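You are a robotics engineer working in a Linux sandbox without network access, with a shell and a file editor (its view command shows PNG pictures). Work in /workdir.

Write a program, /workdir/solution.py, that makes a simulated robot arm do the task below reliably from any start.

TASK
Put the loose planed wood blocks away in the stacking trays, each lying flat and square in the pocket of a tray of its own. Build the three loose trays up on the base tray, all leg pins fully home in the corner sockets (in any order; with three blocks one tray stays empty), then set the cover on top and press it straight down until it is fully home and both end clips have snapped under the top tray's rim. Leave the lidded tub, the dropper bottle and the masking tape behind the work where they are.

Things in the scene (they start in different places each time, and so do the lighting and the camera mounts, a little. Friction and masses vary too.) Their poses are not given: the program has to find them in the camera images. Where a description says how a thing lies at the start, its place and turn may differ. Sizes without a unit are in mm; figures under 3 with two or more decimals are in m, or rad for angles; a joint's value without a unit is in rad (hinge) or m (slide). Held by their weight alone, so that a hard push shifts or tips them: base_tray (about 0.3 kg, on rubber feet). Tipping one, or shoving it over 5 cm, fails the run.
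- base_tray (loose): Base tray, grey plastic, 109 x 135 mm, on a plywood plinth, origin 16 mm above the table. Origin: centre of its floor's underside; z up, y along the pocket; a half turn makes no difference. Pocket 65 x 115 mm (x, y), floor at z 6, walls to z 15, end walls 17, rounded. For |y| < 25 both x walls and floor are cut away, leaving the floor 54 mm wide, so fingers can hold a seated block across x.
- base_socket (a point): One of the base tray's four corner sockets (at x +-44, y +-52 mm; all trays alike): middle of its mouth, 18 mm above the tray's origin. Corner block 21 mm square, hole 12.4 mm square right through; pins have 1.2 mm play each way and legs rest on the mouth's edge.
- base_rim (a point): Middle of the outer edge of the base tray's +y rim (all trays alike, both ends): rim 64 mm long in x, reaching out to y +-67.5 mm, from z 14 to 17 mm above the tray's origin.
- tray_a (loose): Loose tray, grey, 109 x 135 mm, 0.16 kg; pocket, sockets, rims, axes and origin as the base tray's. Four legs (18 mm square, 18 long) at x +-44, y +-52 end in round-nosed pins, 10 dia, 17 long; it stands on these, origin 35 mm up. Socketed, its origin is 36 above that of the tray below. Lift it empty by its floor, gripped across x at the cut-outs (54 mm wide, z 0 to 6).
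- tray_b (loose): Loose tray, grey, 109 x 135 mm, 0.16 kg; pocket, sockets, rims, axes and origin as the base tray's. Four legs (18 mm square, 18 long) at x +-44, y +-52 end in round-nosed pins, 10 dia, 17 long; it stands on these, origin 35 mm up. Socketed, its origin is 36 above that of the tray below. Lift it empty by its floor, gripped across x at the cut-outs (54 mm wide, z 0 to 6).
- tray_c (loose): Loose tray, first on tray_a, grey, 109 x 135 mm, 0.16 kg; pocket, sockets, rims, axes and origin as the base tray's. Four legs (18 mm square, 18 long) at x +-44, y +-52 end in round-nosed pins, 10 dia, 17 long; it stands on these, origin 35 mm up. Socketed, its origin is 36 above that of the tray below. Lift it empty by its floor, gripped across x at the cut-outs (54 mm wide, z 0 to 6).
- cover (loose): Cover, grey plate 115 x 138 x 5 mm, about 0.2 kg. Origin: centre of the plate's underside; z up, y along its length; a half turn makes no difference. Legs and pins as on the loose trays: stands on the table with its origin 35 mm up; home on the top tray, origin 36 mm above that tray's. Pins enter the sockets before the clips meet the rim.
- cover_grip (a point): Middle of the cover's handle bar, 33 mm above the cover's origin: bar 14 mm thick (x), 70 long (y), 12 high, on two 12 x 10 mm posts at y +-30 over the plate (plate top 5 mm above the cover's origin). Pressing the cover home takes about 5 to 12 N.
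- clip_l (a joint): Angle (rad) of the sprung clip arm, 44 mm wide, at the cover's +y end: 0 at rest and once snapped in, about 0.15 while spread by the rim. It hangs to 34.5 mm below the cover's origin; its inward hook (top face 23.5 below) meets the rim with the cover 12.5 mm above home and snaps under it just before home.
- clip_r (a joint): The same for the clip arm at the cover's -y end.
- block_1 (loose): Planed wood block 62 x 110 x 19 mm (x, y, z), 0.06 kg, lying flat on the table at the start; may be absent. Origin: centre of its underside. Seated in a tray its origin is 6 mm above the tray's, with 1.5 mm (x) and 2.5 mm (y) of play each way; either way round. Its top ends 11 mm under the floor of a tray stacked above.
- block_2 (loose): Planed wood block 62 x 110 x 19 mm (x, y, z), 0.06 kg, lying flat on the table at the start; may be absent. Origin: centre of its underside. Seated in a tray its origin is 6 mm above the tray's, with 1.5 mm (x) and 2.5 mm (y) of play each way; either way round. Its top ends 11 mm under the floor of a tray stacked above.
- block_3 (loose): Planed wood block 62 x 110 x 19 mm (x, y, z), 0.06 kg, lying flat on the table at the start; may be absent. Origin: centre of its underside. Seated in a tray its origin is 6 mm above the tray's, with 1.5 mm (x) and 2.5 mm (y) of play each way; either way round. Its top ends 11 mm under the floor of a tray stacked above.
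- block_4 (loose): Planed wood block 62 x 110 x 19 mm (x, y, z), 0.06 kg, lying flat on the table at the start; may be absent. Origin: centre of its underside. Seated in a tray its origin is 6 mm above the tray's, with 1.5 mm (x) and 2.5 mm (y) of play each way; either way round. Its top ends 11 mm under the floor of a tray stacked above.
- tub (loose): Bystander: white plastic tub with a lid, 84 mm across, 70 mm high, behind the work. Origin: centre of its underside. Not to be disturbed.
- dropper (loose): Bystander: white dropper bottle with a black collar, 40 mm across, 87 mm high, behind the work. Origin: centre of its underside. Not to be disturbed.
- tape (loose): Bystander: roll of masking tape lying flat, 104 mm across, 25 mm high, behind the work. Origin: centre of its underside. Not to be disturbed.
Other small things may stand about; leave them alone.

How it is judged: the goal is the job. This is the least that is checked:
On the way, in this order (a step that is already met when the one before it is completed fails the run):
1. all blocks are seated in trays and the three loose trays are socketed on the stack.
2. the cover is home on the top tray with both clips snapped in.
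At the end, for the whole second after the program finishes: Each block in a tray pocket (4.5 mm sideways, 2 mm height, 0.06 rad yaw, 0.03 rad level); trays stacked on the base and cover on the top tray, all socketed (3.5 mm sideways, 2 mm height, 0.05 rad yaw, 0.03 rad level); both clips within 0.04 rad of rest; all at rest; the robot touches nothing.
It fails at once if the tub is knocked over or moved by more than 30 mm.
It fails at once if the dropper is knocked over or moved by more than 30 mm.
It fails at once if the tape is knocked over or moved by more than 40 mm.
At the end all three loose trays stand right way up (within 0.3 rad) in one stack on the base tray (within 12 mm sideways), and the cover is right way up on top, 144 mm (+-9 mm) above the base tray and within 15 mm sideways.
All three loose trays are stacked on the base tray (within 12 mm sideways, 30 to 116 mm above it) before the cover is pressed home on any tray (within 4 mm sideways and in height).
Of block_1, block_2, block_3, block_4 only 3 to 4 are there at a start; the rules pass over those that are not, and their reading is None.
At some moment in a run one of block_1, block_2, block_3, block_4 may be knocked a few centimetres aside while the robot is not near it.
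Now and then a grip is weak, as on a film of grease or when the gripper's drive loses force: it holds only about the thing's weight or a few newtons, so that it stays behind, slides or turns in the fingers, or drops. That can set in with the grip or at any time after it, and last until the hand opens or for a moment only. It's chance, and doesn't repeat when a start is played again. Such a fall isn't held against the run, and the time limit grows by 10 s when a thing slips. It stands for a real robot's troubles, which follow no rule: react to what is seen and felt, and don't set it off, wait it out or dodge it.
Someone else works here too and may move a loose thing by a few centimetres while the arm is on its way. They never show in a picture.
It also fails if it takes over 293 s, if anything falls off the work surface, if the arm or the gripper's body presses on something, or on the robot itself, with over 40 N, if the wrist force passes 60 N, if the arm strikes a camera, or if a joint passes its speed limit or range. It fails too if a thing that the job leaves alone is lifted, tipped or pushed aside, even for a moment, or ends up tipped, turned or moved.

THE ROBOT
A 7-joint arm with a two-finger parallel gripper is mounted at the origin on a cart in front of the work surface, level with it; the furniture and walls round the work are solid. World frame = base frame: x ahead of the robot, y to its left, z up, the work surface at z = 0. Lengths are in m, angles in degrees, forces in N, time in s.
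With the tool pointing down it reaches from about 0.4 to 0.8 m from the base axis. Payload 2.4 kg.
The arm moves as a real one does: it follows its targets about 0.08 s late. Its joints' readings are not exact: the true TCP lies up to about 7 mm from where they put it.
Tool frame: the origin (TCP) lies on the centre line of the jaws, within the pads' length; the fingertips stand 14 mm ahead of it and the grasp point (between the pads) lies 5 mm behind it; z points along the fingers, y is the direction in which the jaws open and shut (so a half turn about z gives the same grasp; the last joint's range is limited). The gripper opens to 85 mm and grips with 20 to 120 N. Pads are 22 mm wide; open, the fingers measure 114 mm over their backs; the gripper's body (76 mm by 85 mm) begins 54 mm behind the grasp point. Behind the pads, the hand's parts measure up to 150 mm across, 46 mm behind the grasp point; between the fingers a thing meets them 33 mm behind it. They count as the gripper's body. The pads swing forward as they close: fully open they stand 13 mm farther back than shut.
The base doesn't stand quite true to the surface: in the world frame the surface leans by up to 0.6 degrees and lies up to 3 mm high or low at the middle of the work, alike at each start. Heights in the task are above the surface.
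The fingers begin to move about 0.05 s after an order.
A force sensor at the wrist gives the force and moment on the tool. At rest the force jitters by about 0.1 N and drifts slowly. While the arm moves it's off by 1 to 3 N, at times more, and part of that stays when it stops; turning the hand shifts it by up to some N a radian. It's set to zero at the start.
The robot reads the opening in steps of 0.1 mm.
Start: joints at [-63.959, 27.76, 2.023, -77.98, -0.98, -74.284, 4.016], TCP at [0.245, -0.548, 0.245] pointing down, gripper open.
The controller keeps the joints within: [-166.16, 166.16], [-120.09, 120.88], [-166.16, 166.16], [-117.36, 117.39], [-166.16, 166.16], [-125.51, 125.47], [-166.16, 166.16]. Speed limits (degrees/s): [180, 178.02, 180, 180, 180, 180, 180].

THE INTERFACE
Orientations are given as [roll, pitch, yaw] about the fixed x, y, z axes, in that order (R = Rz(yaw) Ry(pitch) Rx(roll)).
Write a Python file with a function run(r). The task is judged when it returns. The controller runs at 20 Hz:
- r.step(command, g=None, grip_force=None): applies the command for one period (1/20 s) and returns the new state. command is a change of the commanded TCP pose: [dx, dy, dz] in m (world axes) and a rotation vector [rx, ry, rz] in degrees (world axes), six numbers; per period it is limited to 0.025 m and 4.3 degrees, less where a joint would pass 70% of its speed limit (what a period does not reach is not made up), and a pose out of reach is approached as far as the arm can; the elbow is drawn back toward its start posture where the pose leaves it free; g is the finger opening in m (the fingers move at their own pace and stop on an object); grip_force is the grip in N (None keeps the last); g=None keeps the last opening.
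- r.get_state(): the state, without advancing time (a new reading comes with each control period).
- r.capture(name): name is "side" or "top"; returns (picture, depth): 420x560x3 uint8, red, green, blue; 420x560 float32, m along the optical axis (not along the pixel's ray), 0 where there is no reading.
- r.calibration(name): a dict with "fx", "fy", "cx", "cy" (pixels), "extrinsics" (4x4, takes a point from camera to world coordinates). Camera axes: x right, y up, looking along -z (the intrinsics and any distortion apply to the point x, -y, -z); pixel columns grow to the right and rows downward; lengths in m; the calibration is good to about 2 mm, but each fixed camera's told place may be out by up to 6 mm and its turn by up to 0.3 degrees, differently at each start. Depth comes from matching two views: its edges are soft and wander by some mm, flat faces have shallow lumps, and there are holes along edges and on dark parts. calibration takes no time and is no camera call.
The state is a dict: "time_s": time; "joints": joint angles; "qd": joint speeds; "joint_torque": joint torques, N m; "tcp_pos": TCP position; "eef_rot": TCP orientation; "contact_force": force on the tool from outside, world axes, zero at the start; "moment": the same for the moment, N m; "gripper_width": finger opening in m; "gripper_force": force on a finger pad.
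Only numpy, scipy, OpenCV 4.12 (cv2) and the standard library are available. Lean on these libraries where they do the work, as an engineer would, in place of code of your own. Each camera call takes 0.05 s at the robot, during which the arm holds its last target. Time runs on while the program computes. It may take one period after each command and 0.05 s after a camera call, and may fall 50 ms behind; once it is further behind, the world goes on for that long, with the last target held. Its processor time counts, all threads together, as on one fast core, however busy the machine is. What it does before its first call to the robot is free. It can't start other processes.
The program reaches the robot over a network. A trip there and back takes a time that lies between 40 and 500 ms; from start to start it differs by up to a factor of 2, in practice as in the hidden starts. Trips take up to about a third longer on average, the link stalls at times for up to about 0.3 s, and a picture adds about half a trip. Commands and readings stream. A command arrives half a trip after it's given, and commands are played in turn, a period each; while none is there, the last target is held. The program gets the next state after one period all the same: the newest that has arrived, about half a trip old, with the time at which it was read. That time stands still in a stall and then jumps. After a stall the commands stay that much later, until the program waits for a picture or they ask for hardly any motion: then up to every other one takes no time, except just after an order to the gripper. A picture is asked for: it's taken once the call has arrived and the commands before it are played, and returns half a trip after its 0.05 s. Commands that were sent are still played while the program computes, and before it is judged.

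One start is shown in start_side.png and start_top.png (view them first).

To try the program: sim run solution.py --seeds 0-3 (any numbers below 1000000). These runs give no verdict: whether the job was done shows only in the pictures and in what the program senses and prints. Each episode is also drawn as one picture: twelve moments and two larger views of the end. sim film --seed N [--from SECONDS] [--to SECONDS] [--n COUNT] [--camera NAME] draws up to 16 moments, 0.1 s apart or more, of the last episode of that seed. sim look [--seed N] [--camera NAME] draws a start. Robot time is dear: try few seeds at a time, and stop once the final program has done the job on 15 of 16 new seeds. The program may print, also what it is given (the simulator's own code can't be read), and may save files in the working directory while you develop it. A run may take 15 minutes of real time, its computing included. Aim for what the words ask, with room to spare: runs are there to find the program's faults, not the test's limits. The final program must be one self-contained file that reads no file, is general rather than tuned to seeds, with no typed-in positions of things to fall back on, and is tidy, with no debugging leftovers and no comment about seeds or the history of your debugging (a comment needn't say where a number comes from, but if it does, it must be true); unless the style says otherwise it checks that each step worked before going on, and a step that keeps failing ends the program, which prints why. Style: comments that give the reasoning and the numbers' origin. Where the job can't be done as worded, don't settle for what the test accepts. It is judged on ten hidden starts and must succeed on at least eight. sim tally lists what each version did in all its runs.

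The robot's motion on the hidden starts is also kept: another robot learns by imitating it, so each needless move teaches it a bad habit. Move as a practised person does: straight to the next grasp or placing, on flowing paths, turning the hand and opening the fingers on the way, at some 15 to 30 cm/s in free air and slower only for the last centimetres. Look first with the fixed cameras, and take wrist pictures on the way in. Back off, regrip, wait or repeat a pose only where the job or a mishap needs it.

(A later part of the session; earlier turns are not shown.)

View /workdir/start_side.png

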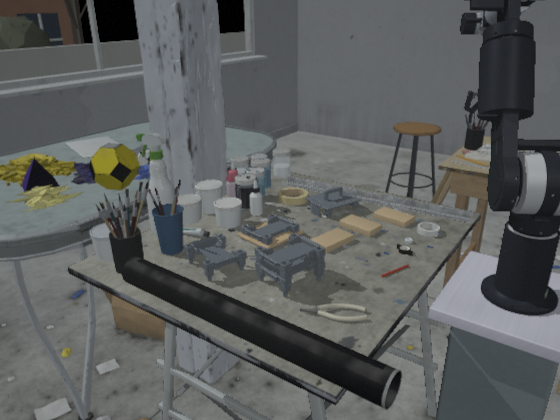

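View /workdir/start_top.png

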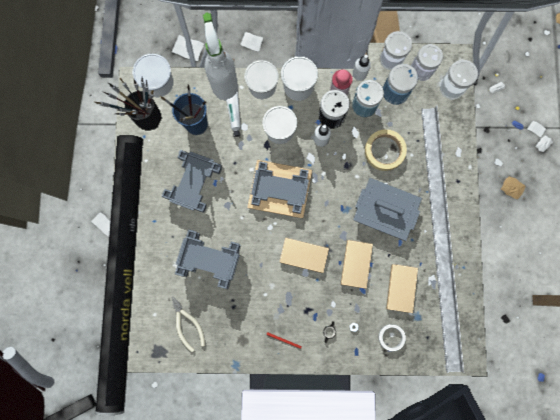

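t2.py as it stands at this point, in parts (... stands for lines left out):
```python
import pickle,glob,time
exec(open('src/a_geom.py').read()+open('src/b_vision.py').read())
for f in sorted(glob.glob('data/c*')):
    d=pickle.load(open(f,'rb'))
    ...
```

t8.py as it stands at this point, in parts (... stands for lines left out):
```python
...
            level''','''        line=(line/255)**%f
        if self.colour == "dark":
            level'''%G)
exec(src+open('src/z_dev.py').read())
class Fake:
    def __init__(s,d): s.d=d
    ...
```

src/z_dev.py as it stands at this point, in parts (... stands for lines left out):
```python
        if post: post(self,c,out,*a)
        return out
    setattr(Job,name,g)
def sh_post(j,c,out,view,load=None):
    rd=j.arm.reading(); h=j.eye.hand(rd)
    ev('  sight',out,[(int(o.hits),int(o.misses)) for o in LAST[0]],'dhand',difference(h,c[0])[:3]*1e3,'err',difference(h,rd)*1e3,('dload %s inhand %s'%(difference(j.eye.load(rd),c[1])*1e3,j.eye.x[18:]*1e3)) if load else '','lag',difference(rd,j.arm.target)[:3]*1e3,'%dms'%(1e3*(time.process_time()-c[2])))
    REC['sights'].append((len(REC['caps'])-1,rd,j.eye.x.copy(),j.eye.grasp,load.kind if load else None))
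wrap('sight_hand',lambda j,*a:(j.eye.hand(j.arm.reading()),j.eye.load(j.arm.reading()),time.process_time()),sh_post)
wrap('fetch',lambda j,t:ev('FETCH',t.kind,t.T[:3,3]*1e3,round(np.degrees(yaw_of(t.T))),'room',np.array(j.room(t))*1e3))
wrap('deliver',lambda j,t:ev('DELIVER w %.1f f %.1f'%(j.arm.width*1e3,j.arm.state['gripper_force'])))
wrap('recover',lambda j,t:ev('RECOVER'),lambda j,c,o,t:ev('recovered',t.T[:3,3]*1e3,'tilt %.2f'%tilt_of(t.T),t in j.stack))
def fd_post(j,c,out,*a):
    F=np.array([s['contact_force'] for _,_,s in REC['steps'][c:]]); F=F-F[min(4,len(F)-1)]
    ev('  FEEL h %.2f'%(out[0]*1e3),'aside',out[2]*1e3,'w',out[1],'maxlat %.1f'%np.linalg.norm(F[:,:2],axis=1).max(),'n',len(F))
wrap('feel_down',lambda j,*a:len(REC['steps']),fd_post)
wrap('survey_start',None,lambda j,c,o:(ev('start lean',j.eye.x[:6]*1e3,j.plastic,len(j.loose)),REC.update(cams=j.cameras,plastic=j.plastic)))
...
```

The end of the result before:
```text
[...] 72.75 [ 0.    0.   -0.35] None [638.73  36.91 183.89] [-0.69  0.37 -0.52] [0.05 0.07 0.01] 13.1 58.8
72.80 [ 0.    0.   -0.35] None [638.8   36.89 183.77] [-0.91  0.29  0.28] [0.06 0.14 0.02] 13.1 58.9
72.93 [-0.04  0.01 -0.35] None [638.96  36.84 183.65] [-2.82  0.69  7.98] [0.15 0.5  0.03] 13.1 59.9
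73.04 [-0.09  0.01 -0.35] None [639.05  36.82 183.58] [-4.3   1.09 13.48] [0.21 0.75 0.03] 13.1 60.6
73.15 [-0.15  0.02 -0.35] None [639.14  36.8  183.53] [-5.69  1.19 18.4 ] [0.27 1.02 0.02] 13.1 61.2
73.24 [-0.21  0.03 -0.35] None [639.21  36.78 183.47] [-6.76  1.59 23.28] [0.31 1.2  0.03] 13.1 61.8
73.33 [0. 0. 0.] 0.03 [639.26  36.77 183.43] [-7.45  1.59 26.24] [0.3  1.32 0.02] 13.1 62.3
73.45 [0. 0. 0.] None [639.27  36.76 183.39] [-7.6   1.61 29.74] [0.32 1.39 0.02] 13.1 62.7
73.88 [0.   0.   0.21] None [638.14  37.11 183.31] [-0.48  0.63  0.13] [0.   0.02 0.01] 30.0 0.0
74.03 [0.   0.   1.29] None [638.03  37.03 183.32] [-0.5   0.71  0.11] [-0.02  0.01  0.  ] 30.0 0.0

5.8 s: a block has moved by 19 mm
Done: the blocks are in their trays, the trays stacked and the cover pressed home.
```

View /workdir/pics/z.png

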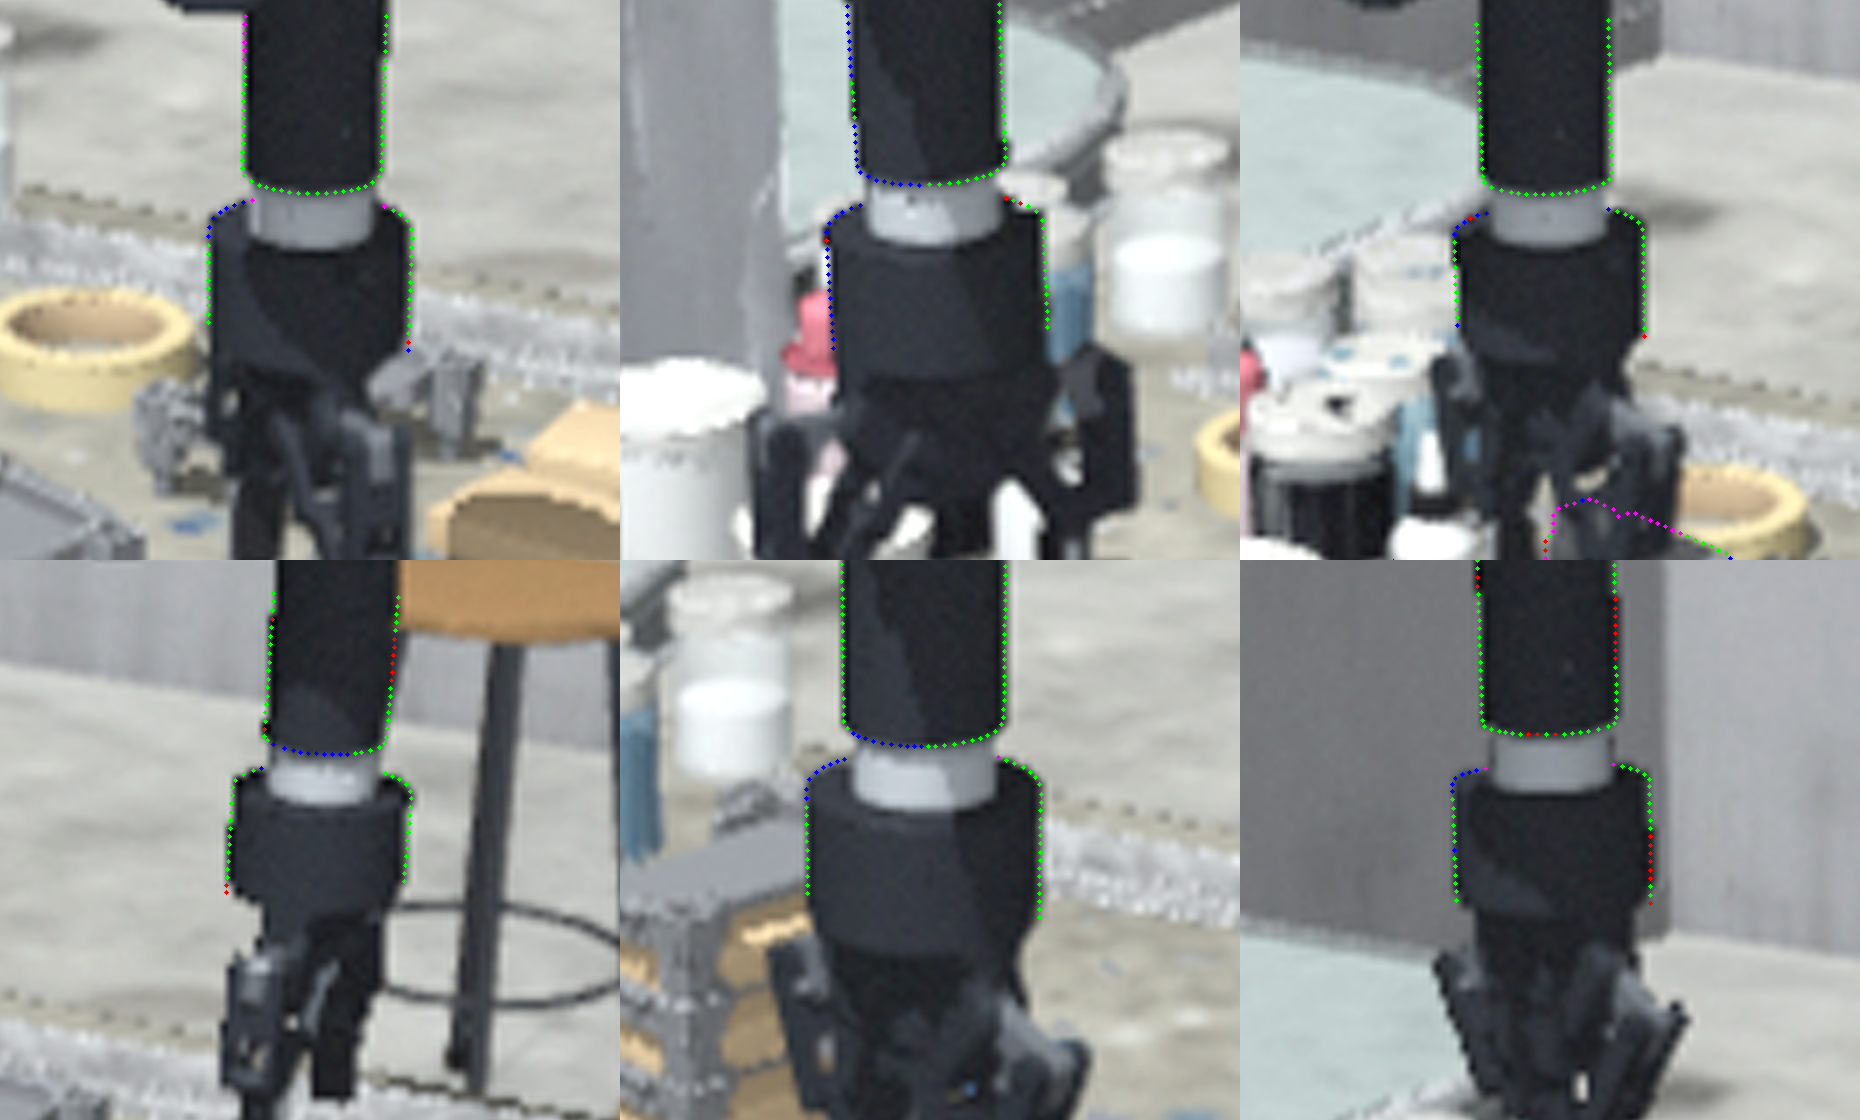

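```bash
cd /workdir; python3 - <<'E'
def rep(s,a,b):
    assert a in s,a
    return s.replace(a,b)
s=open('src/b_vision.py').read()
a=s.index("        dark = grey <"); b=s.index("        self.nearest =")
s=s[:a]+'''        grey /= np.median(grey[::4, ::4][bare])
        # Read from pictures: the hand has up to 0.35 of the table's brightness, shaded plastic as little as that.
        # Wood's hue is -0.1 (in glare) to -0.35, the plastic's 0.12 to 0.2, white's half of that.
        self.black = grey < 0.27
        self.masks = {"dark": grey < 0.42, "wood": (self.hue < -0.06) & ~self.black}
        self.learn_plastic(plastic_hue)
'''+s[b:]
s=rep(s,'& ~self.masks["dark"]','& ~self.black')
s=rep(s,'pick(view.masks["dark"], uv + side','pick(view.black, uv + side')
s=rep(s,'seen = ~view.masks["dark"]','seen = ~view.black')
s=rep(s,"np.mgrid[-80:81:5, -80:81:5]","np.mgrid[-100:101:5, -100:101:5]").replace("up to 8 cm aside","up to 10 cm aside")
s=rep(s,"np.arange(-42, 43, 7)","np.arange(-56, 57, 7)")
s=rep(s,"(a[::3] for a in outline(","(a[::4] for a in outline(")
s=rep(s,'''        """Normal equations for x[used]. The whole outline may be shifted by 0.12 pixel or fattened by 0.2 pixel
        without meaning anything, so that many points don't add up to more certainty than there is."""''','''        """Normal equations for x[used]. The whole outline may be shifted or fattened by a fraction of a pixel without
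        meaning anything, so that many points don't add up to more certainty than there is. The hand's upright
        edges run along the pixel columns and can be shifted most."""''')
s=rep(s,"        K = np.linalg.solve(H[n:, n:] + np.diag(np.array([0.12, 0.12, 0.2]) ** -2)",'''        shift = 0.22 if self.colour == "dark" else 0.12
        K = np.linalg.solve(H[n:, n:] + np.diag(np.array([shift, shift, 0.2]) ** -2)''')
open('src/b_vision.py','w').write(s)

s=open('src/c_arm.py').read()
a=s.index("    def loosen"); b=s.index("    def hand_outlines")
s=s[:a]+'''    def loosened(self):
        """The covariance if the load may have slid or turned between the pads."""
        return self.P + np.diag(np.r_[np.zeros(18), 6 * MM, 0, 6 * MM, 0.02, 0.15, 0] ** 2)

    def doubt(self):
        """The standard deviation of the hand's place, in its worst direction."""
        return np.sqrt(np.linalg.eigvalsh(self.P[:3, :3])[-1])

    def correct(self, direction, distance):
        """Take in that the hand is further along a direction than was thought."""
        gain = self.P[:, :3] @ direction
        self.x += gain * distance / (gain[:3] @ direction)

'''+s[b:]
s=rep(s,"0.28, 0.6, np.radians(70)","0.28, 0.75, np.radians(76)")
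s=rep(s,'''        """Poses along a short line whose sideways part and turn are over by half way."""
        t = np.linspace(0, 1, 30)
        start, early = self.target[:3, 3], ease(2 * t)
        return self.along(start + (goal[:3, 3] - start) * np.c_[early, early, t], early, goal, speed)
''','''        """Poses along the goal's tool axis; the sideways part of the way and the turn are over by half way."""
        t = np.linspace(0, 1, 30)
        start, early = self.target[:3, 3], ease(2 * t)
        way = goal[:3, 3] - start
        axial = goal[:3, 2] * (way @ goal[:3, 2])
        return self.along(start + np.outer(t, axial) + np.outer(early, way - axial), early, goal, speed)
''')
s=rep(s,'''    def brake(''','''    def creep(self, goal, limit):
        """Go slowly along a line until the force changes by limit. Returns that wrench, or None at the goal."""
        start, rest = self.target, self.wrench()
        way = difference(goal, start)
        length, gone, waited = np.linalg.norm(way[:3]) + 1e-6, 0.0, 0
        for _ in range(200):
            reached = (self.state["tcp_pos"] - start[:3, 3]) @ way[:3] / length
            wrench = self.wrench() - rest
            if np.linalg.norm(wrench[:3]) > limit:
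                self.step(nudged(start, way * reached / length))
                return wrench
            waited += gone >= length
            if waited > 3:
                break
            gone = max(gone, min(gone + CREEP * PERIOD, reached + LEAD, length))
            self.step(nudged(start, way * gone / length))
        return None

    def brake(''')
s=rep(s,"LEAD = 3.6 * MM\n","LEAD, CREEP = 3.6 * MM, 0.013\n")
s+='''

def contact_point(wrench, ahead):
    """Where, sideways from the downward tool's axis, a force acts that lies this far ahead of the TCP."""
    force, moment, lever = wrench[:3], wrench[3:], SENSOR_BEHIND + ahead
    return np.array([-moment[1] - lever * force[0], moment[0] - lever * force[1]]) / max(force[2], 1)
'''
open('src/c_arm.py','w').write(s)

s=open('src/d_job.py').read()
head=s[:s.index("class Job:")]
head=rep(head,"GOOD_FIT, POOR_FIT, ENOUGH_POINTS = 0.72, 0.5, 35           # true poses agree by 0.8 or more, false ones by about 0.3\n",
"""# True poses agree by 0.8 or more and false ones by about 0.3, but a block shifted lengthwise by up to 0.7.
SURE_FIT, GOOD_FIT, POOR_FIT, ENOUGH_POINTS = 0.88, 0.74, 0.5, 35
""")
survey=s[s.index("    # ---- looking"):s.index("    def track(")]
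plan=s[s.index("    def orient("):s.index("    # ---- moving")]
s=head+'''class Job:
    def __init__(self, r):
        self.arm = Arm(r)
        self.lenses = {name: r.calibration(name) for name in ("top", "side")}
        self.cameras = {name: np.array(lens["extrinsics"]) for name, lens in self.lenses.items()}
        self.plastic = {name: 0.1 for name in self.lenses}
        self.stack, self.loose = [], []
        self.held = None
        self.picked_at = self.picked_from = None        # the reading, and the thing's pose, at the last grasp
        self.survey_start()

    def run(self):
        while self.loose:
            thing = self.choose()
            self.picked_at = self.picked_from = None
            try:
                self.fetch(thing)
                self.deliver(thing)
            except Mishap as mishap:
                self.note(mishap)
                thing.failures += 1
                if thing.failures >= TRIES:
                    raise GiveUp(f"{TRIES} tries with one {thing.kind} failed; the last time, {mishap}")
                self.recover(thing)
        self.follow(self.arm.straight(raised(self.arm.target, 0.07), CRUISE))

    def note(self, text):
        print(f"{self.arm.state['time_s']:.1f} s: {text}")

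'''+survey+'''    def track(self, view, thing):
        """Bring a resting thing's pose up to date, with the pile it is part of. True if it was seen, False if it is
        missed, None if too much of it is hidden to say."""
        around = [other for other in self.things() if other is not thing]
        pile = [other for other in around if other is not self.held and apart(other.T, thing.T) < 0.01]
        T, score, count = refine([view], thing, around, ON_TABLE, self.finger_boxes())
        if count < ENOUGH_POINTS:
            return None
        if score < (GOOD_FIT if pile else SURE_FIT):
            rivals = [other for other in around if other not in pile and other is not self.held
                      and COLOUR[other.kind] == COLOUR[thing.kind]]
            guess = Thing(thing.kind, scan(view, thing, rivals))
            around = [Thing(other.kind, guess.T @ inv(thing.T) @ other.T) if other in pile else other
                      for other in around]
            elsewhere = refine([view], guess, around, ON_TABLE, self.finger_boxes(), (4, 3, 2, 1.5))
            if elsewhere[1] > max(score + 0.05, 0.8) and elsewhere[2] > ENOUGH_POINTS:
                T, score, count = elsewhere
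            if score < GOOD_FIT:
                return False
        moved, shift = apart(T, thing.T), T @ inv(thing.T)
        if moved > 5 * MM:
            self.note(f"a {thing.kind} has moved by {moved / MM:.0f} mm")
        for other in [thing] + (pile if moved > 2.5 * MM else []):
            other.T = shift @ other.T
        return True

    def contradicts(self, view, thing, least=POOR_FIT):
        """Whether a picture says that a thing in the stack is not where it is believed to be."""
        _, score, count = refine([view], thing, self.things(), AT_HOME, self.finger_boxes(), (2, 1.5))
        return score < least and count > ENOUGH_POINTS / 2

    def check_last_placing(self, view):
        if len(self.stack) > 1 and self.contradicts(view, self.stack[-1]):
            raise Mishap(f"the last {self.stack[-1].kind} is not seen where it was put")

    def sight(self, view, covariance, wide):
        """Fit the hand, and what it holds, to a side picture. Returns the filter's update and its agreement."""
        eye, reading = self.eye, self.arm.reading()
        outlines = eye.hand_outlines(view, reading)
        if self.held:
            self.held.T = eye.load(reading)
            outlines.append(outline_among(view, self.held, self.things(), lambda x: eye.load(reading, x), eye.ALL,
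                                          self.finger_boxes()))
        x, P = fit(outlines, eye.x, covariance, (6, 5, 4, 3, 2, 1.5) if wide else (3, 2, 1.5))
        return x, P, agreement(outlines[2:] or outlines)

    def sight_hand(self, view):
        x, P, score = self.sight(view, self.eye.P, self.eye.doubt() > 2 * MM)
        if score > POOR_FIT:
            self.eye.x, self.eye.P = x, P

    def sight_load(self, view):
        """Find the held thing in the fingers. It may have slid a little, as long as it can still be put in."""
        eye, kind = self.eye, self.held.kind
        x, P, score = self.sight(view, eye.P, eye.doubt() > 2 * MM)
        slid = self.sight(view, eye.loosened(), score < GOOD_FIT or eye.doubt() > 2 * MM)
        along, _, lower, _, pitch, _ = np.abs(slid[0] - x)[eye.LOAD]
        if slid[2] >= max(score, GOOD_FIT) and (score < GOOD_FIT or along > 3.5 * MM or lower > 2 * MM or pitch > 0.035):
            self.note(f"the {kind} has shifted in the fingers")
            x, P, score = slid
        if score < GOOD_FIT:
            raise Mishap(f"the {kind} is not in the fingers as it should be")
        eye.x, eye.P = x, P
        self.held.T = eye.load(self.arm.reading())
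        # The cut-outs leave the fingers 14 mm each way; the pads reach 12 mm below a block's or a floor's top.
        along, _, lower, _, pitch, _ = x[eye.LOAD]
        if abs(along) > 13 * MM or not -5 * MM < lower < 11 * MM or abs(pitch) > 0.15:
            raise Mishap(f"the {kind} sits too crooked in the fingers")

    def review(self, top):
        """Update the stack and the loose things from a top picture taken while the hand is away at a grasp."""
        if apart(self.top_tray().T, self.arm.target) > 0.1:
            self.track(top, self.top_tray())
            self.check_last_placing(top)
        for thing in self.loose:
            if apart(thing.T, self.arm.target) > 0.1 and not self.burden_of(thing):
                self.track(top, thing)

    # ---- planning

    def obstacles(self, without=None):
        return np.vstack([self.clutter] + [thing.ridges() for thing in self.things() if thing is not without])

    def room(self, thing, T=None):
        """(spare, opening) for gripping a thing, where it is or at T: the opening shares the gap beside it between
        both faces of the fingers, and spare is what is left on their outside."""
        how, T = HANDLING[thing.kind], thing.T if T is None else T
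        points = apply(inv(T @ how.tool), self.obstacles(without=thing))
        along, across, behind = np.abs(points[:, 0]), np.abs(points[:, 1]), tips_ahead(how.width) - points[:, 2]
        # Fingers 22 mm wide and 14.5 thick; from 36 mm up the linkage, 40 wide and 32 thick; from 70 up the body.
        gap = min((across - how.width / 2 - thick)[(along < half + 4 * MM) & (behind > up - 3 * MM)].min(initial=1)
                  for half, thick, up in np.array([(11, 14.5, 0), (20, 32, 36), (38, 12, 70)]) * MM)
        # Beside a thing that lies askew, a finger further out would also be lower, and meet the table.
        margin = np.clip(gap / 2, 3 * MM, 11.5 * MM if tilt_of(T) < 0.1 else 5 * MM)
        return gap - margin, how.width + 2 * margin

    def choose(self):
        """The next thing: a block for an empty tray, else a tray, at last the cover. Of those the hand can get at,
        the highest goes first, then one that crowds a block, then the one that the growing stack would crowd most."""
        blocks, trays = ([t for t in self.loose if t.kind == kind] for kind in ("block", "tray"))
        cramped = [block for block in blocks if self.room(block)[0] < CRAMPED or self.burden_of(block)]
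        kind = "block" if blocks and self.stack[-1].kind != "block" else "tray" if trays else "cover"
        if kind == "block" and len(trays) >= len(blocks) == len(cramped):
            kind = "tray"           # one tray may stay empty, and taking it may make room
        free = [thing for thing in self.loose if thing.kind == kind and not self.burden_of(thing)]
        if not free:
            raise GiveUp(f"the next {kind} lies under something else")
        enough = min(11 * MM, 3 * MM + 3 * self.eye.doubt())
        return max(free, key=lambda t: (t.T[2, 3] > STANDS_AT[kind] + 3 * MM, min(self.room(t)[0], enough),
                                        kind == "tray" and any(apart(t.T, b.T) < 0.15 for b in cramped),
                                        -apart(t.T, self.stack[0].T)))

    def roomier_place(self, block):
        """The nearest place to which a block can slide and then be gripped, or None."""
        others, options = self.obstacles(without=block), []
        for distance, angle in itertools.product((0.02, 0.035, 0.05, 0.07), np.arange(8) * np.pi / 4):
            way = distance * np.array([np.cos(angle), np.sin(angle), 0])
            touches = any((np.abs(apply(inv(block.T @ pose(way * share)), others)[:, :2]) < (0.031, 0.055)).all(1).any()
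                          for share in (0.3, 0.6, 1.0, 1.2))
            T = block.T @ pose(way)
            # Toward the robot there is not much reach left, and small things may lie there that depth can't see.
            if not touches and T[0, 3] > min(block.T[0, 3] - 5 * MM, 0.44):
                options.append((min(self.room(block, T)[0], 8 * MM) - 0.05 * distance, T))
        score, T = max(options, key=lambda option: option[0], default=(0, None))
        return T if score > 0 else None

'''+plan+'''    # ---- moving

    def check_grip(self):
        if self.held and abs(self.arm.width - HANDLING[self.held.kind].width) > 3 * MM:
            raise Mishap(f"the {self.held.kind} slipped out of the fingers")

    def grip_is_weak(self, thing):
        return self.arm.state["gripper_force"] < 0.6 * HANDLING[thing.kind].force

    def follow(self, poses, opening=None):
        """Run through poses, setting the fingers once under way; stop if the load is lost or something is hit."""
        arm, start, rest = self.arm, self.arm.target, max(self.arm.state["contact_force"][2], 0)
        for T in poses:
            last = arm.target
            arm.step(T, opening if apart(T, start) > 0.015 else None)
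            if arm.state["contact_force"][2] - rest > 12:
                arm.step(raised(arm.reading(), 3 * MM))
                raise Mishap("the hand met something on its way")
            try:
                self.check_grip()
            except Mishap:
                arm.brake(last)
                raise
        arm.step(opening=opening)

    def travel(self, goal, opening=None, rise=0.0):
        """Go to a reading over everything in between, first straight up by at least rise."""
        if self.held:
            how = HANDLING[self.held.kind]
            radius, hang = how.radius, how.tool[2, 3] - how.bottom + how.radius * np.sin(tilt_of(self.held.T))
        else:
            radius, hang = 0.06, tips_ahead(min(self.arm.width, opening or 1))
        obstacles = self.obstacles(without=self.held) - difference(self.eye.hand(goal), goal)[:3]
        if rise:
            obstacles = np.vstack([obstacles, self.arm.target[:3, 3] + (rise - hang) * UP])
        self.follow(self.arm.arc(goal, obstacles, radius + 8 * MM, hang), opening)
        self.eye.drift()

    # ---- fetching

    def fetch(self, thing):
        arm, eye, how = self.arm, self.eye, HANDLING[thing.kind]
        self.approach(thing)
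        self.descend(thing)
        # The pads swing forward as they close, so snapping them shut from afar would slam the thing onto the table.
        arm.step(opening=how.width + 4 * MM, force=how.force)
        top = self.look("top")
        arm.target = arm.reading()          # at rest and free, so whatever separated the two was the arm's sag
        self.review(top)
        self.picked_from = thing.T
        self.close_on(thing)
        self.held, self.picked_at = thing, arm.reading()
        self.check_grip()
        eye.take(self.picked_at, thing.T, inv(how.tool))
        # How the fingers have shifted the thing shows the hand's place along the side camera's line of sight.
        if eye.doubt() > 1.0 * MM or thing.failures:
            self.sight_load(self.look("side"))

    def approach(self, thing):
        """Go to 15 mm above the thing and take a last look: it may have been moved meanwhile."""
        how = HANDLING[thing.kind]
        self.orient(thing)
        above = pose((0, 0, how.top + 15 * MM + tips_ahead(how.width) - how.tool[2, 3])) @ how.tool
        for _ in range(5):
            aimed = thing.T
            self.travel(self.eye.reading_for(aimed @ above), self.room(thing)[1])
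            side = self.look("side")
            self.sight_hand(side)
            if not (self.track(side, thing) or self.track(self.look("top"), thing)):
                raise Mishap(f"the {thing.kind} is not to be seen where it was")
            if apart(thing.T, self.stack[0].T) > 0.1:
                self.check_last_placing(side)
            if apart(aimed, thing.T) > 8 * MM or abs(difference(aimed, thing.T)[5]) > 0.1:
                continue
            on_table = thing.kind == "block" and abs(thing.T[2, 3]) < MM
            place = self.roomier_place(thing) if on_table and self.room(thing)[0] < CRAMPED else None
            if place is None:
                return
            self.drag(thing, place)
        raise Mishap(f"the {thing.kind} does not come to lie where it can be gripped")

    def drag(self, block, place):
        """Slide a block that lies too close to something, with the fingertips pressed lightly on its top."""
        arm, how, opening = self.arm, HANDLING["block"], 20 * MM
        self.note("the block has no room for the fingers; sliding it clear")
        on_top = pose((0, 0, how.top + tips_ahead(opening)), how.tool[:3, :3])
        start, end = (self.eye.reading_for(T @ on_top) for T in (block.T, place))
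        arm.step(opening=opening)
        self.follow(arm.straight(raised(start, 4 * MM), 0.04))
        rest = arm.wrench()
        if arm.creep(raised(start, -4 * MM), 2.5) is None:
            raise Mishap("the fingertips did not find the block's top")
        way, pressed = difference(end, start), arm.target
        ticks = int(np.linalg.norm(way[:3]) / (0.025 * PERIOD)) + 8
        for tick in range(-6, ticks + 4):
            pressed = raised(pressed, 0.008 * MM * np.clip((arm.wrench() - rest)[2] - 6, -6, 6))
            arm.step(nudged(pressed, way * ease(tick / ticks)))
        block.T = place

    def descend(self, thing):
        """Lower the open fingers round the thing, by feel where they might land on something."""
        arm, eye, how = self.arm, self.eye, HANDLING[thing.kind]
        spare, opening = self.room(thing)
        grasp = thing.T @ how.tool
        lowest = min(apply(grasp, np.vstack(fingers(width)))[:, 2].min() for width in (how.width, opening))
        goal = eye.reading_for(grasp @ pose((0, 0, min(0, lowest - 2 * MM))))
        arm.step(opening=opening)
        if min(spare, (opening - how.width) / 2) > 1.5 * MM + 3.5 * eye.doubt() and tilt_of(thing.T) < 0.05:
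            return self.follow(arm.straight(goal, 0.07))
        overlap = how.top - how.tool[2, 3] + tips_ahead(opening)
        self.follow(arm.straight(goal @ pose((0, 0, -overlap - 3 * MM)), 0.05))
        wrench = arm.creep(goal, 5)
        if wrench is not None and np.linalg.norm(difference(arm.reading(), goal)[:3]) > 2.5 * MM:
            if eye.doubt() > 2 * MM:
                # The finger that landed on the thing is too far in.
                jaws = goal[:3, 1]
                eye.correct(jaws, -7 * MM * np.sign(contact_point(wrench, tips_ahead(opening)) @ jaws[:2]))
            raise Mishap(f"a finger landed on something at the {thing.kind}")

    def close_on(self, thing):
        """Close until the grip is firm; a grip that stays weak is let go and taken once more."""
        arm, width = self.arm, HANDLING[thing.kind].width
        for retry in (False, True):
            if retry:
                self.note(f"the grip on the {thing.kind} is weak; gripping again")
                for _ in range(6):
                    arm.step(opening=width + 10 * MM)
            for squeeze in np.r_[-2, 0, 2, 5, [12] * 12] * MM:
                arm.step(opening=width - squeeze)
                if squeeze > 5 * MM and (not self.grip_is_weak(thing) or arm.width < width - 4 * MM):
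                    return

    # ---- delivering

    def deliver(self, thing):
        # A cover that is already on its pins may have one clip under the rim: it is only pressed, not lifted.
        started = (thing.kind == "cover" and apart(thing.T, self.home_of(thing)) < 4 * MM
                   and thing.T[2, 3] - self.home_of(thing)[2, 3] < 13 * MM)
        if not started:
            self.hover(thing)
        home, seat = self.hand_at_home(thing)
        felt = self.insert(thing, seat)
        if felt:
            self.eye.constrain(self.arm.reading(), home, [1.5 * MM, 2.5 * MM, 0.4 * MM, 0.02, 0.02, 0.03])
        self.let_go()
        thing.T = home
        # What was felt to go home is checked in the next grasp's pictures; anything else, and the cover, right away.
        if (not felt or thing.kind == "cover") and self.contradicts(self.look("side"), thing, POOR_FIT if felt else 0.8):
            raise Mishap(f"the {thing.kind} does not lie home after letting go")
        self.loose.remove(thing)
        self.stack.append(thing)

    def hover(self, thing):
        """Carry the thing to 7 mm above first contact, and look at it and at the stack, which may have been moved."""
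        arm, clear = self.arm, HANDLING[thing.kind].entry + 7 * MM
        for _ in range(3):
            self.travel(raised(self.hand_at_home(thing)[1], clear))
            side = self.look("side")
            self.sight_load(side)
            if not self.contradicts(side, self.stack[0]):
                self.check_last_placing(side)
                sunk = self.hand_at_home(thing)[1][2, 3] + clear - 4 * MM - arm.target[2, 3]
                if sunk > 0:
                    self.follow(arm.straight(raised(arm.target, sunk), 0.04))
                return
            # Only the top camera places the stack well enough, and the arm is in its way.
            self.travel(pose((*self.picked_at[:2, 3], arm.target[2, 3]), arm.target[:3, :3]))
            if not self.track(self.look("top"), self.top_tray()):
                raise Mishap("the stack is not to be seen where it was")
        raise Mishap("the stack keeps moving")

    def insert(self, thing, seat):
        """Feel the held thing down to the reading seat, stepping aside when it lands on an edge. True if it came to
        a solid stop at the height of home; False if it slid in the fingers, so that touch can't tell."""
        how, aside = HANDLING[thing.kind], np.zeros(2)
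        sight = self.top_tray().T[:2, 3] - self.cameras["side"][:2, 3]
        for attempt in range(6):
            height, wrench, aside = self.feel_down(thing, seat, aside)
            if height < how.inside:
                if thing.kind == "cover" and wrench[2] < how.press:
                    raise Mishap("the cover met no solid stop")
                return wrench[2] >= how.press and abs(height) < 3 * MM and not self.grip_is_weak(thing)
            self.note(f"the {thing.kind} caught {height / MM:.0f} mm above home")
            force = wrench[:3]
            if thing.kind == "block":
                # The moment tells which edge rests on a wall: step away from that wall by about the play.
                axes = thing.T[:2, :2]
                edge = np.clip(axes.T @ contact_point(wrench, how.tool[2, 3]) / (0.031, 0.055), -1, 1)
                aside = aside - axes @ (edge ** 3 * (1.6 * MM, 2.4 * MM))
            elif np.linalg.norm(force[:2]) > 0.5 * force[2]:
                # The pins' round noses push toward the sockets.
                aside = aside + 2 * MM * force[:2] / np.linalg.norm(force[:2])
            else:
                # The side camera is least sure along its line of sight.
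                aside = 3 * MM * (attempt // 2 + 1) * (-1) ** attempt * sight / np.linalg.norm(sight)
            self.follow(self.arm.straight(raised(self.arm.target, max(how.entry + 2 * MM - height, 2 * MM)), 0.03))
        raise Mishap(f"the {thing.kind} will not go in")

    def feel_down(self, thing, seat, aside):
        """Line up over seat + aside and go down until something resists, giving way to sideways forces.
        Returns the height above seat, the wrench and the sideways offset there."""
        arm, how = self.arm, HANDLING[thing.kind]
        off = difference(arm.target, nudged(seat, np.r_[aside, np.zeros(4)]))
        z, off[2] = off[2], 0
        lining_up = max(5, np.linalg.norm(off[:3]) / (0.02 * PERIOD), np.linalg.norm(off[3:]) / (0.2 * PERIOD))
        rest, lowest = arm.wrench(), -5.5 * MM
        if thing.kind == "cover":
            # In a weak grip the bar slides back until the fingertips bear on the plate.
            lowest -= 4 * MM + max(0, self.eye.x[self.eye.LOAD][2])
        for tick in range(1, 300):
            self.check_grip()
            height, wrench = arm.state["tcp_pos"][2] - seat[2, 3], arm.wrench() - rest
            limit = how.press if height < how.entry - 3 * MM else TOUCH
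            if thing.kind != "cover" and self.grip_is_weak(thing) and height < 0:
                limit = 0.7         # a weak grip passes on little more than the thing's weight
            if wrench[2] > limit or height < lowest:
                break
            if height > how.entry + 2 * MM and np.linalg.norm(wrench[:3]) < 2:
                rest = rest + 0.3 * wrench          # the sensor's offset, followed while nothing can touch
            else:
                # A tenth of the arm's own give (0.4 mm/N sideways) per period is stable with its delay.
                sideways = np.linalg.norm(wrench[:2])
                aside = aside + 0.04 * MM * wrench[:2] * max(0, 1 - 0.6 / max(sideways, 1e-6))
            speed = (CREEP if z > 1.5 * MM else CREEP / 2) * min(1, tick / 3)
            lower = max(z - speed * PERIOD, height - LEAD - max(wrench[2], 0) * 0.07 * MM)
            z = min(z, lower if tick > lining_up + 2 else max(lower, how.entry + 3 * MM))
            arm.step(nudged(seat, np.r_[aside, z, 0, 0, 0] + off * (1 - ease(tick / lining_up))))
        arm.step(raised(arm.target, height - z))        # take back the lead at once
        if height >= how.inside:
            # The force peaks in the readings that are still on their way, and tells most there.
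            for _ in range(4):
                wrench = max(wrench, arm.wrench() - rest, key=lambda w: w[2])
                arm.step()
        return height, wrench, aside

    def let_go(self):
        opening = HANDLING[self.held.kind].width + 16 * MM
        self.held = None
        for _ in range(4):
            self.arm.step(opening=opening)

    # ---- mishaps

    def recover(self, thing):
        """Put down what is still held, and find things again; the arm only clears the view if it has to."""
        arm = self.arm
        if self.held:
            self.put_back()
            self.let_go()
        if thing.failures == 1:
            side = self.look("side")
            thing.T = thing.T if self.picked_from is None else self.picked_from
            T, score, count = refine([side], thing, self.things(), ON_TABLE, self.finger_boxes())
            if (score > SURE_FIT and count > ENOUGH_POINTS and apart(T, thing.T) < 5 * MM
                    and not any(self.contradicts(side, t, GOOD_FIT) for t in (self.stack[0], self.stack[-1]))):
                thing.T = T
                return
        heading = yaw_of(arm.target) + np.arctan2(ASIDE[1], ASIDE[0]) - np.arctan2(arm.target[1, 3], arm.target[0, 3])
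        try:
            self.travel(flat(*ASIDE, heading) @ pose(R=np.diag([1, -1, -1])), rise=0.05)
        except Mishap as mishap:
            raise GiveUp(f"while clearing the view, {mishap}")
        self.survey(thing)

    def put_back(self):
        """Return the hand to where it closed; a thing that has turned in the fingers rights itself on landing."""
        try:
            self.check_grip()
            if np.linalg.norm(difference(self.arm.target, self.picked_at)[:3]) > 2 * MM:
                self.travel(raised(self.picked_at, 0.025), rise=0.02)
                self.arm.creep(raised(self.picked_at, MM), 8)
        except Mishap:
            pass            # it has fallen, or has been set down early; either way it is looked for next

    def survey(self, thing):
        """Find the thing that was being handled, wherever it is now, and whatever else is out of place."""
        top, side = self.look("top"), self.look("side")

        def find(missing):
            others = [other for other in self.things() if other is not missing]
            T = find_anywhere(top, side, missing, others)
            if T is None:
                return False
            standing = Thing(missing.kind, flat(*T[:2, 3], STANDS_AT[missing.kind], yaw_of(T)))
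            if abs(T[2, 3] - standing.T[2, 3]) < 3 * MM and tilt_of(T) < 0.05:
                T = refine([top, side], standing, others, ON_TABLE)[0]
            missing.T = T
            return True

        if not find(thing):
            raise GiveUp(f"the {thing.kind} is lost, or lies so that it cannot be gripped")
        for other in self.loose:
            if other is not thing and not self.burden_of(other) and self.track(top, other) is False:
                find(other)
        if self.track(top, self.top_tray()) is not True and self.contradicts(side, self.stack[0]):
            self.track(side, self.stack[0])
        last = self.stack[-1]
        if last.kind != "base" and any(self.contradicts(view, last, 0.6) for view in (top, side)) and find(last):
            self.loose.insert(0, self.stack.pop())
        # What has dropped into its place needs no more. The cover's clips cannot be seen, so it always gets its press.
        for other in list(self.loose):
            if other.kind != "cover" and self.is_home(other, other.T):
                other.T = flat(*other.T[:2, 3], self.home_of(other)[2, 3], yaw_of(other.T))
                self.loose.remove(other)
                self.stack.append(other)


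'''+s[s.index("def run(r):"):]
s=rep(s,'''    def __init__(self, kind, width, tips, force, entry, seat):
        self.width, self.force, self.entry, self.seat = width * MM, force, entry * MM, seat * MM
''','''    def __init__(self, kind, width, tips, force, seat, entry, inside, press):
        self.width, self.force = width * MM, force
        self.seat = seat * MM           # home, above the origin of the tray below
        self.entry = entry * MM         # above home, where it can first meet that tray
        self.inside = inside * MM       # a stop lower than this is home; a higher one is an edge
        self.press = press              # the force that counts as that stop
''')
a=s.index("# entry: the height above home at which"); b=s.index("HALF_TURN =")
s=s[:a]+'''TOUCH = 5.0                 # N, well above the sensor's error in slow motion
HANDLING = {
    # The tips stay 6 mm clear of the table. Corner blocks and walls stand 12 and 9 mm above the pocket's floor.
    "block": Handling("block", width=62, tips=6, force=30, seat=6, entry=12, inside=4.5, press=TOUCH),
    # The tips reach 6 mm under the floor, and so end 5 mm above the block in the tray below.
    "tray": Handling("tray", width=54, tips=-6, force=40, seat=36, entry=17, inside=6, press=TOUCH),
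    # The tips stay 4 mm above the plate. The clips take up to 12 N; twice that is a solid stop.
    "cover": Handling("cover", width=14, tips=9, force=60, seat=36, entry=17, inside=2, press=24),
}
'''+s[b:]
s=rep(s,"TRIES = 4\n","CRAMPED = 1.5 * MM          # with less than this to spare a finger may not get down beside a thing\nTRIES = 4\n")
open('src/d_job.py','w').write(s)

s=open('src/z_dev.py').read()
a=s.index("def sh_post"); b=s.index("wrap('fetch'")
s=s[:a]+'''def sh_post(j,c,out,view,*a):
    rd=j.arm.reading(); x=out[0]; h=j.eye.hand(rd,x)
    ev('  sight %.2f'%out[2],[(int(o.hits),int(o.misses)) for o in LAST[0]],'dhand',difference(h,c[0])[:3]*1e3,'doubt %.1f'%(j.eye.doubt()*1e3),'err',difference(h,rd)*1e3,('dload %s inhand %s'%(difference(j.eye.load(rd,x),c[1])*1e3,x[18:]*1e3)) if j.held else '','%dms'%(1e3*(time.process_time()-c[2])))
wrap('sight',lambda j,*a:(j.eye.hand(j.arm.reading()),j.eye.load(j.arm.reading()),time.process_time()),sh_post)
wrap('note',lambda j,t:ev('NOTE',t))
'''+s[b:]
s=s.replace("'w',out[1],","'w',out[1][:3],")
open('src/z_dev.py','w').write(s)
E
sh mk.sh; python3 -m pyflakes solution.py 2>&1 | head; time sim run dev.py --seeds 3-6
```

```text
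seed 3: ran (73.86 s, 0.21 s of it while the program computed)
  peaks (forces smoothed over 0.04 s; joint_speed as a share of its limit): {'wrist_N': 33.03, 'joint_speed': 0.52}; upsets: ['block_1 was moved 25 mm at 3.0 s', 'block_4 knocked at 31.1 s']
  printed:
    6.6 s: a block has moved by 25 mm
    Done: the blocks are in their trays, the trays stacked and the cover pressed home.
    log 39422_5343 wall [321.049489736557, 99.23996329307556] 1258 26
seed 4: ran (73.28 s, 0.34 s of it while the program computed)
  peaks (forces smoothed over 0.04 s; joint_speed as a share of its limit): {'wrist_N': 26.04, 'joint_speed': 0.48}
  printed:
    Done: the blocks are in their trays, the trays stacked and the cover pressed home.
    log 39500_5983 wall [307.4621160030365, 106.46017217636108] 1284 28
seed 5: ran (64.81 s, 0.29 s of it while the program computed)
  peaks (forces smoothed over 0.04 s; joint_speed as a share of its limit): {'wrist_N': 29.55, 'joint_speed': 0.53}; upsets: ['block_4 knocked at 48.7 s']
  printed:
    Done: the blocks are in their trays, the trays stacked and the cover pressed home.
    log 36929_5975 wall [255.9317409992218, 97.86156749725342] 1120 26
seed 6: ran (68.58 s, 0.18 s of it while the program computed)
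  peaks (forces smoothed over 0.04 s; joint_speed as a share of its limit): {'wrist_N': 28.27, 'joint_speed': 0.47}; upsets: ['block_1 knocked at 17.1 s']
  printed:
    24.6 s: a block has moved by 62 mm
    Done: the blocks are in their trays, the trays stacked and the cover pressed home.
    log 37707_4102 wall [314.3357484340668, 106.95372295379639] 1178 27
seed 3 drawn, picture: /workdir/pics/film_15_3.png
seed 4 drawn, picture: /workdir/pics/film_15_4.png
seed 5 drawn, picture: /workdir/pics/film_15_5.png
seed 6 drawn, picture: /workdir/pics/film_15_6.png
4 run

real	8m2.930s
user	0m0.080s
sys	0m0.029s
```

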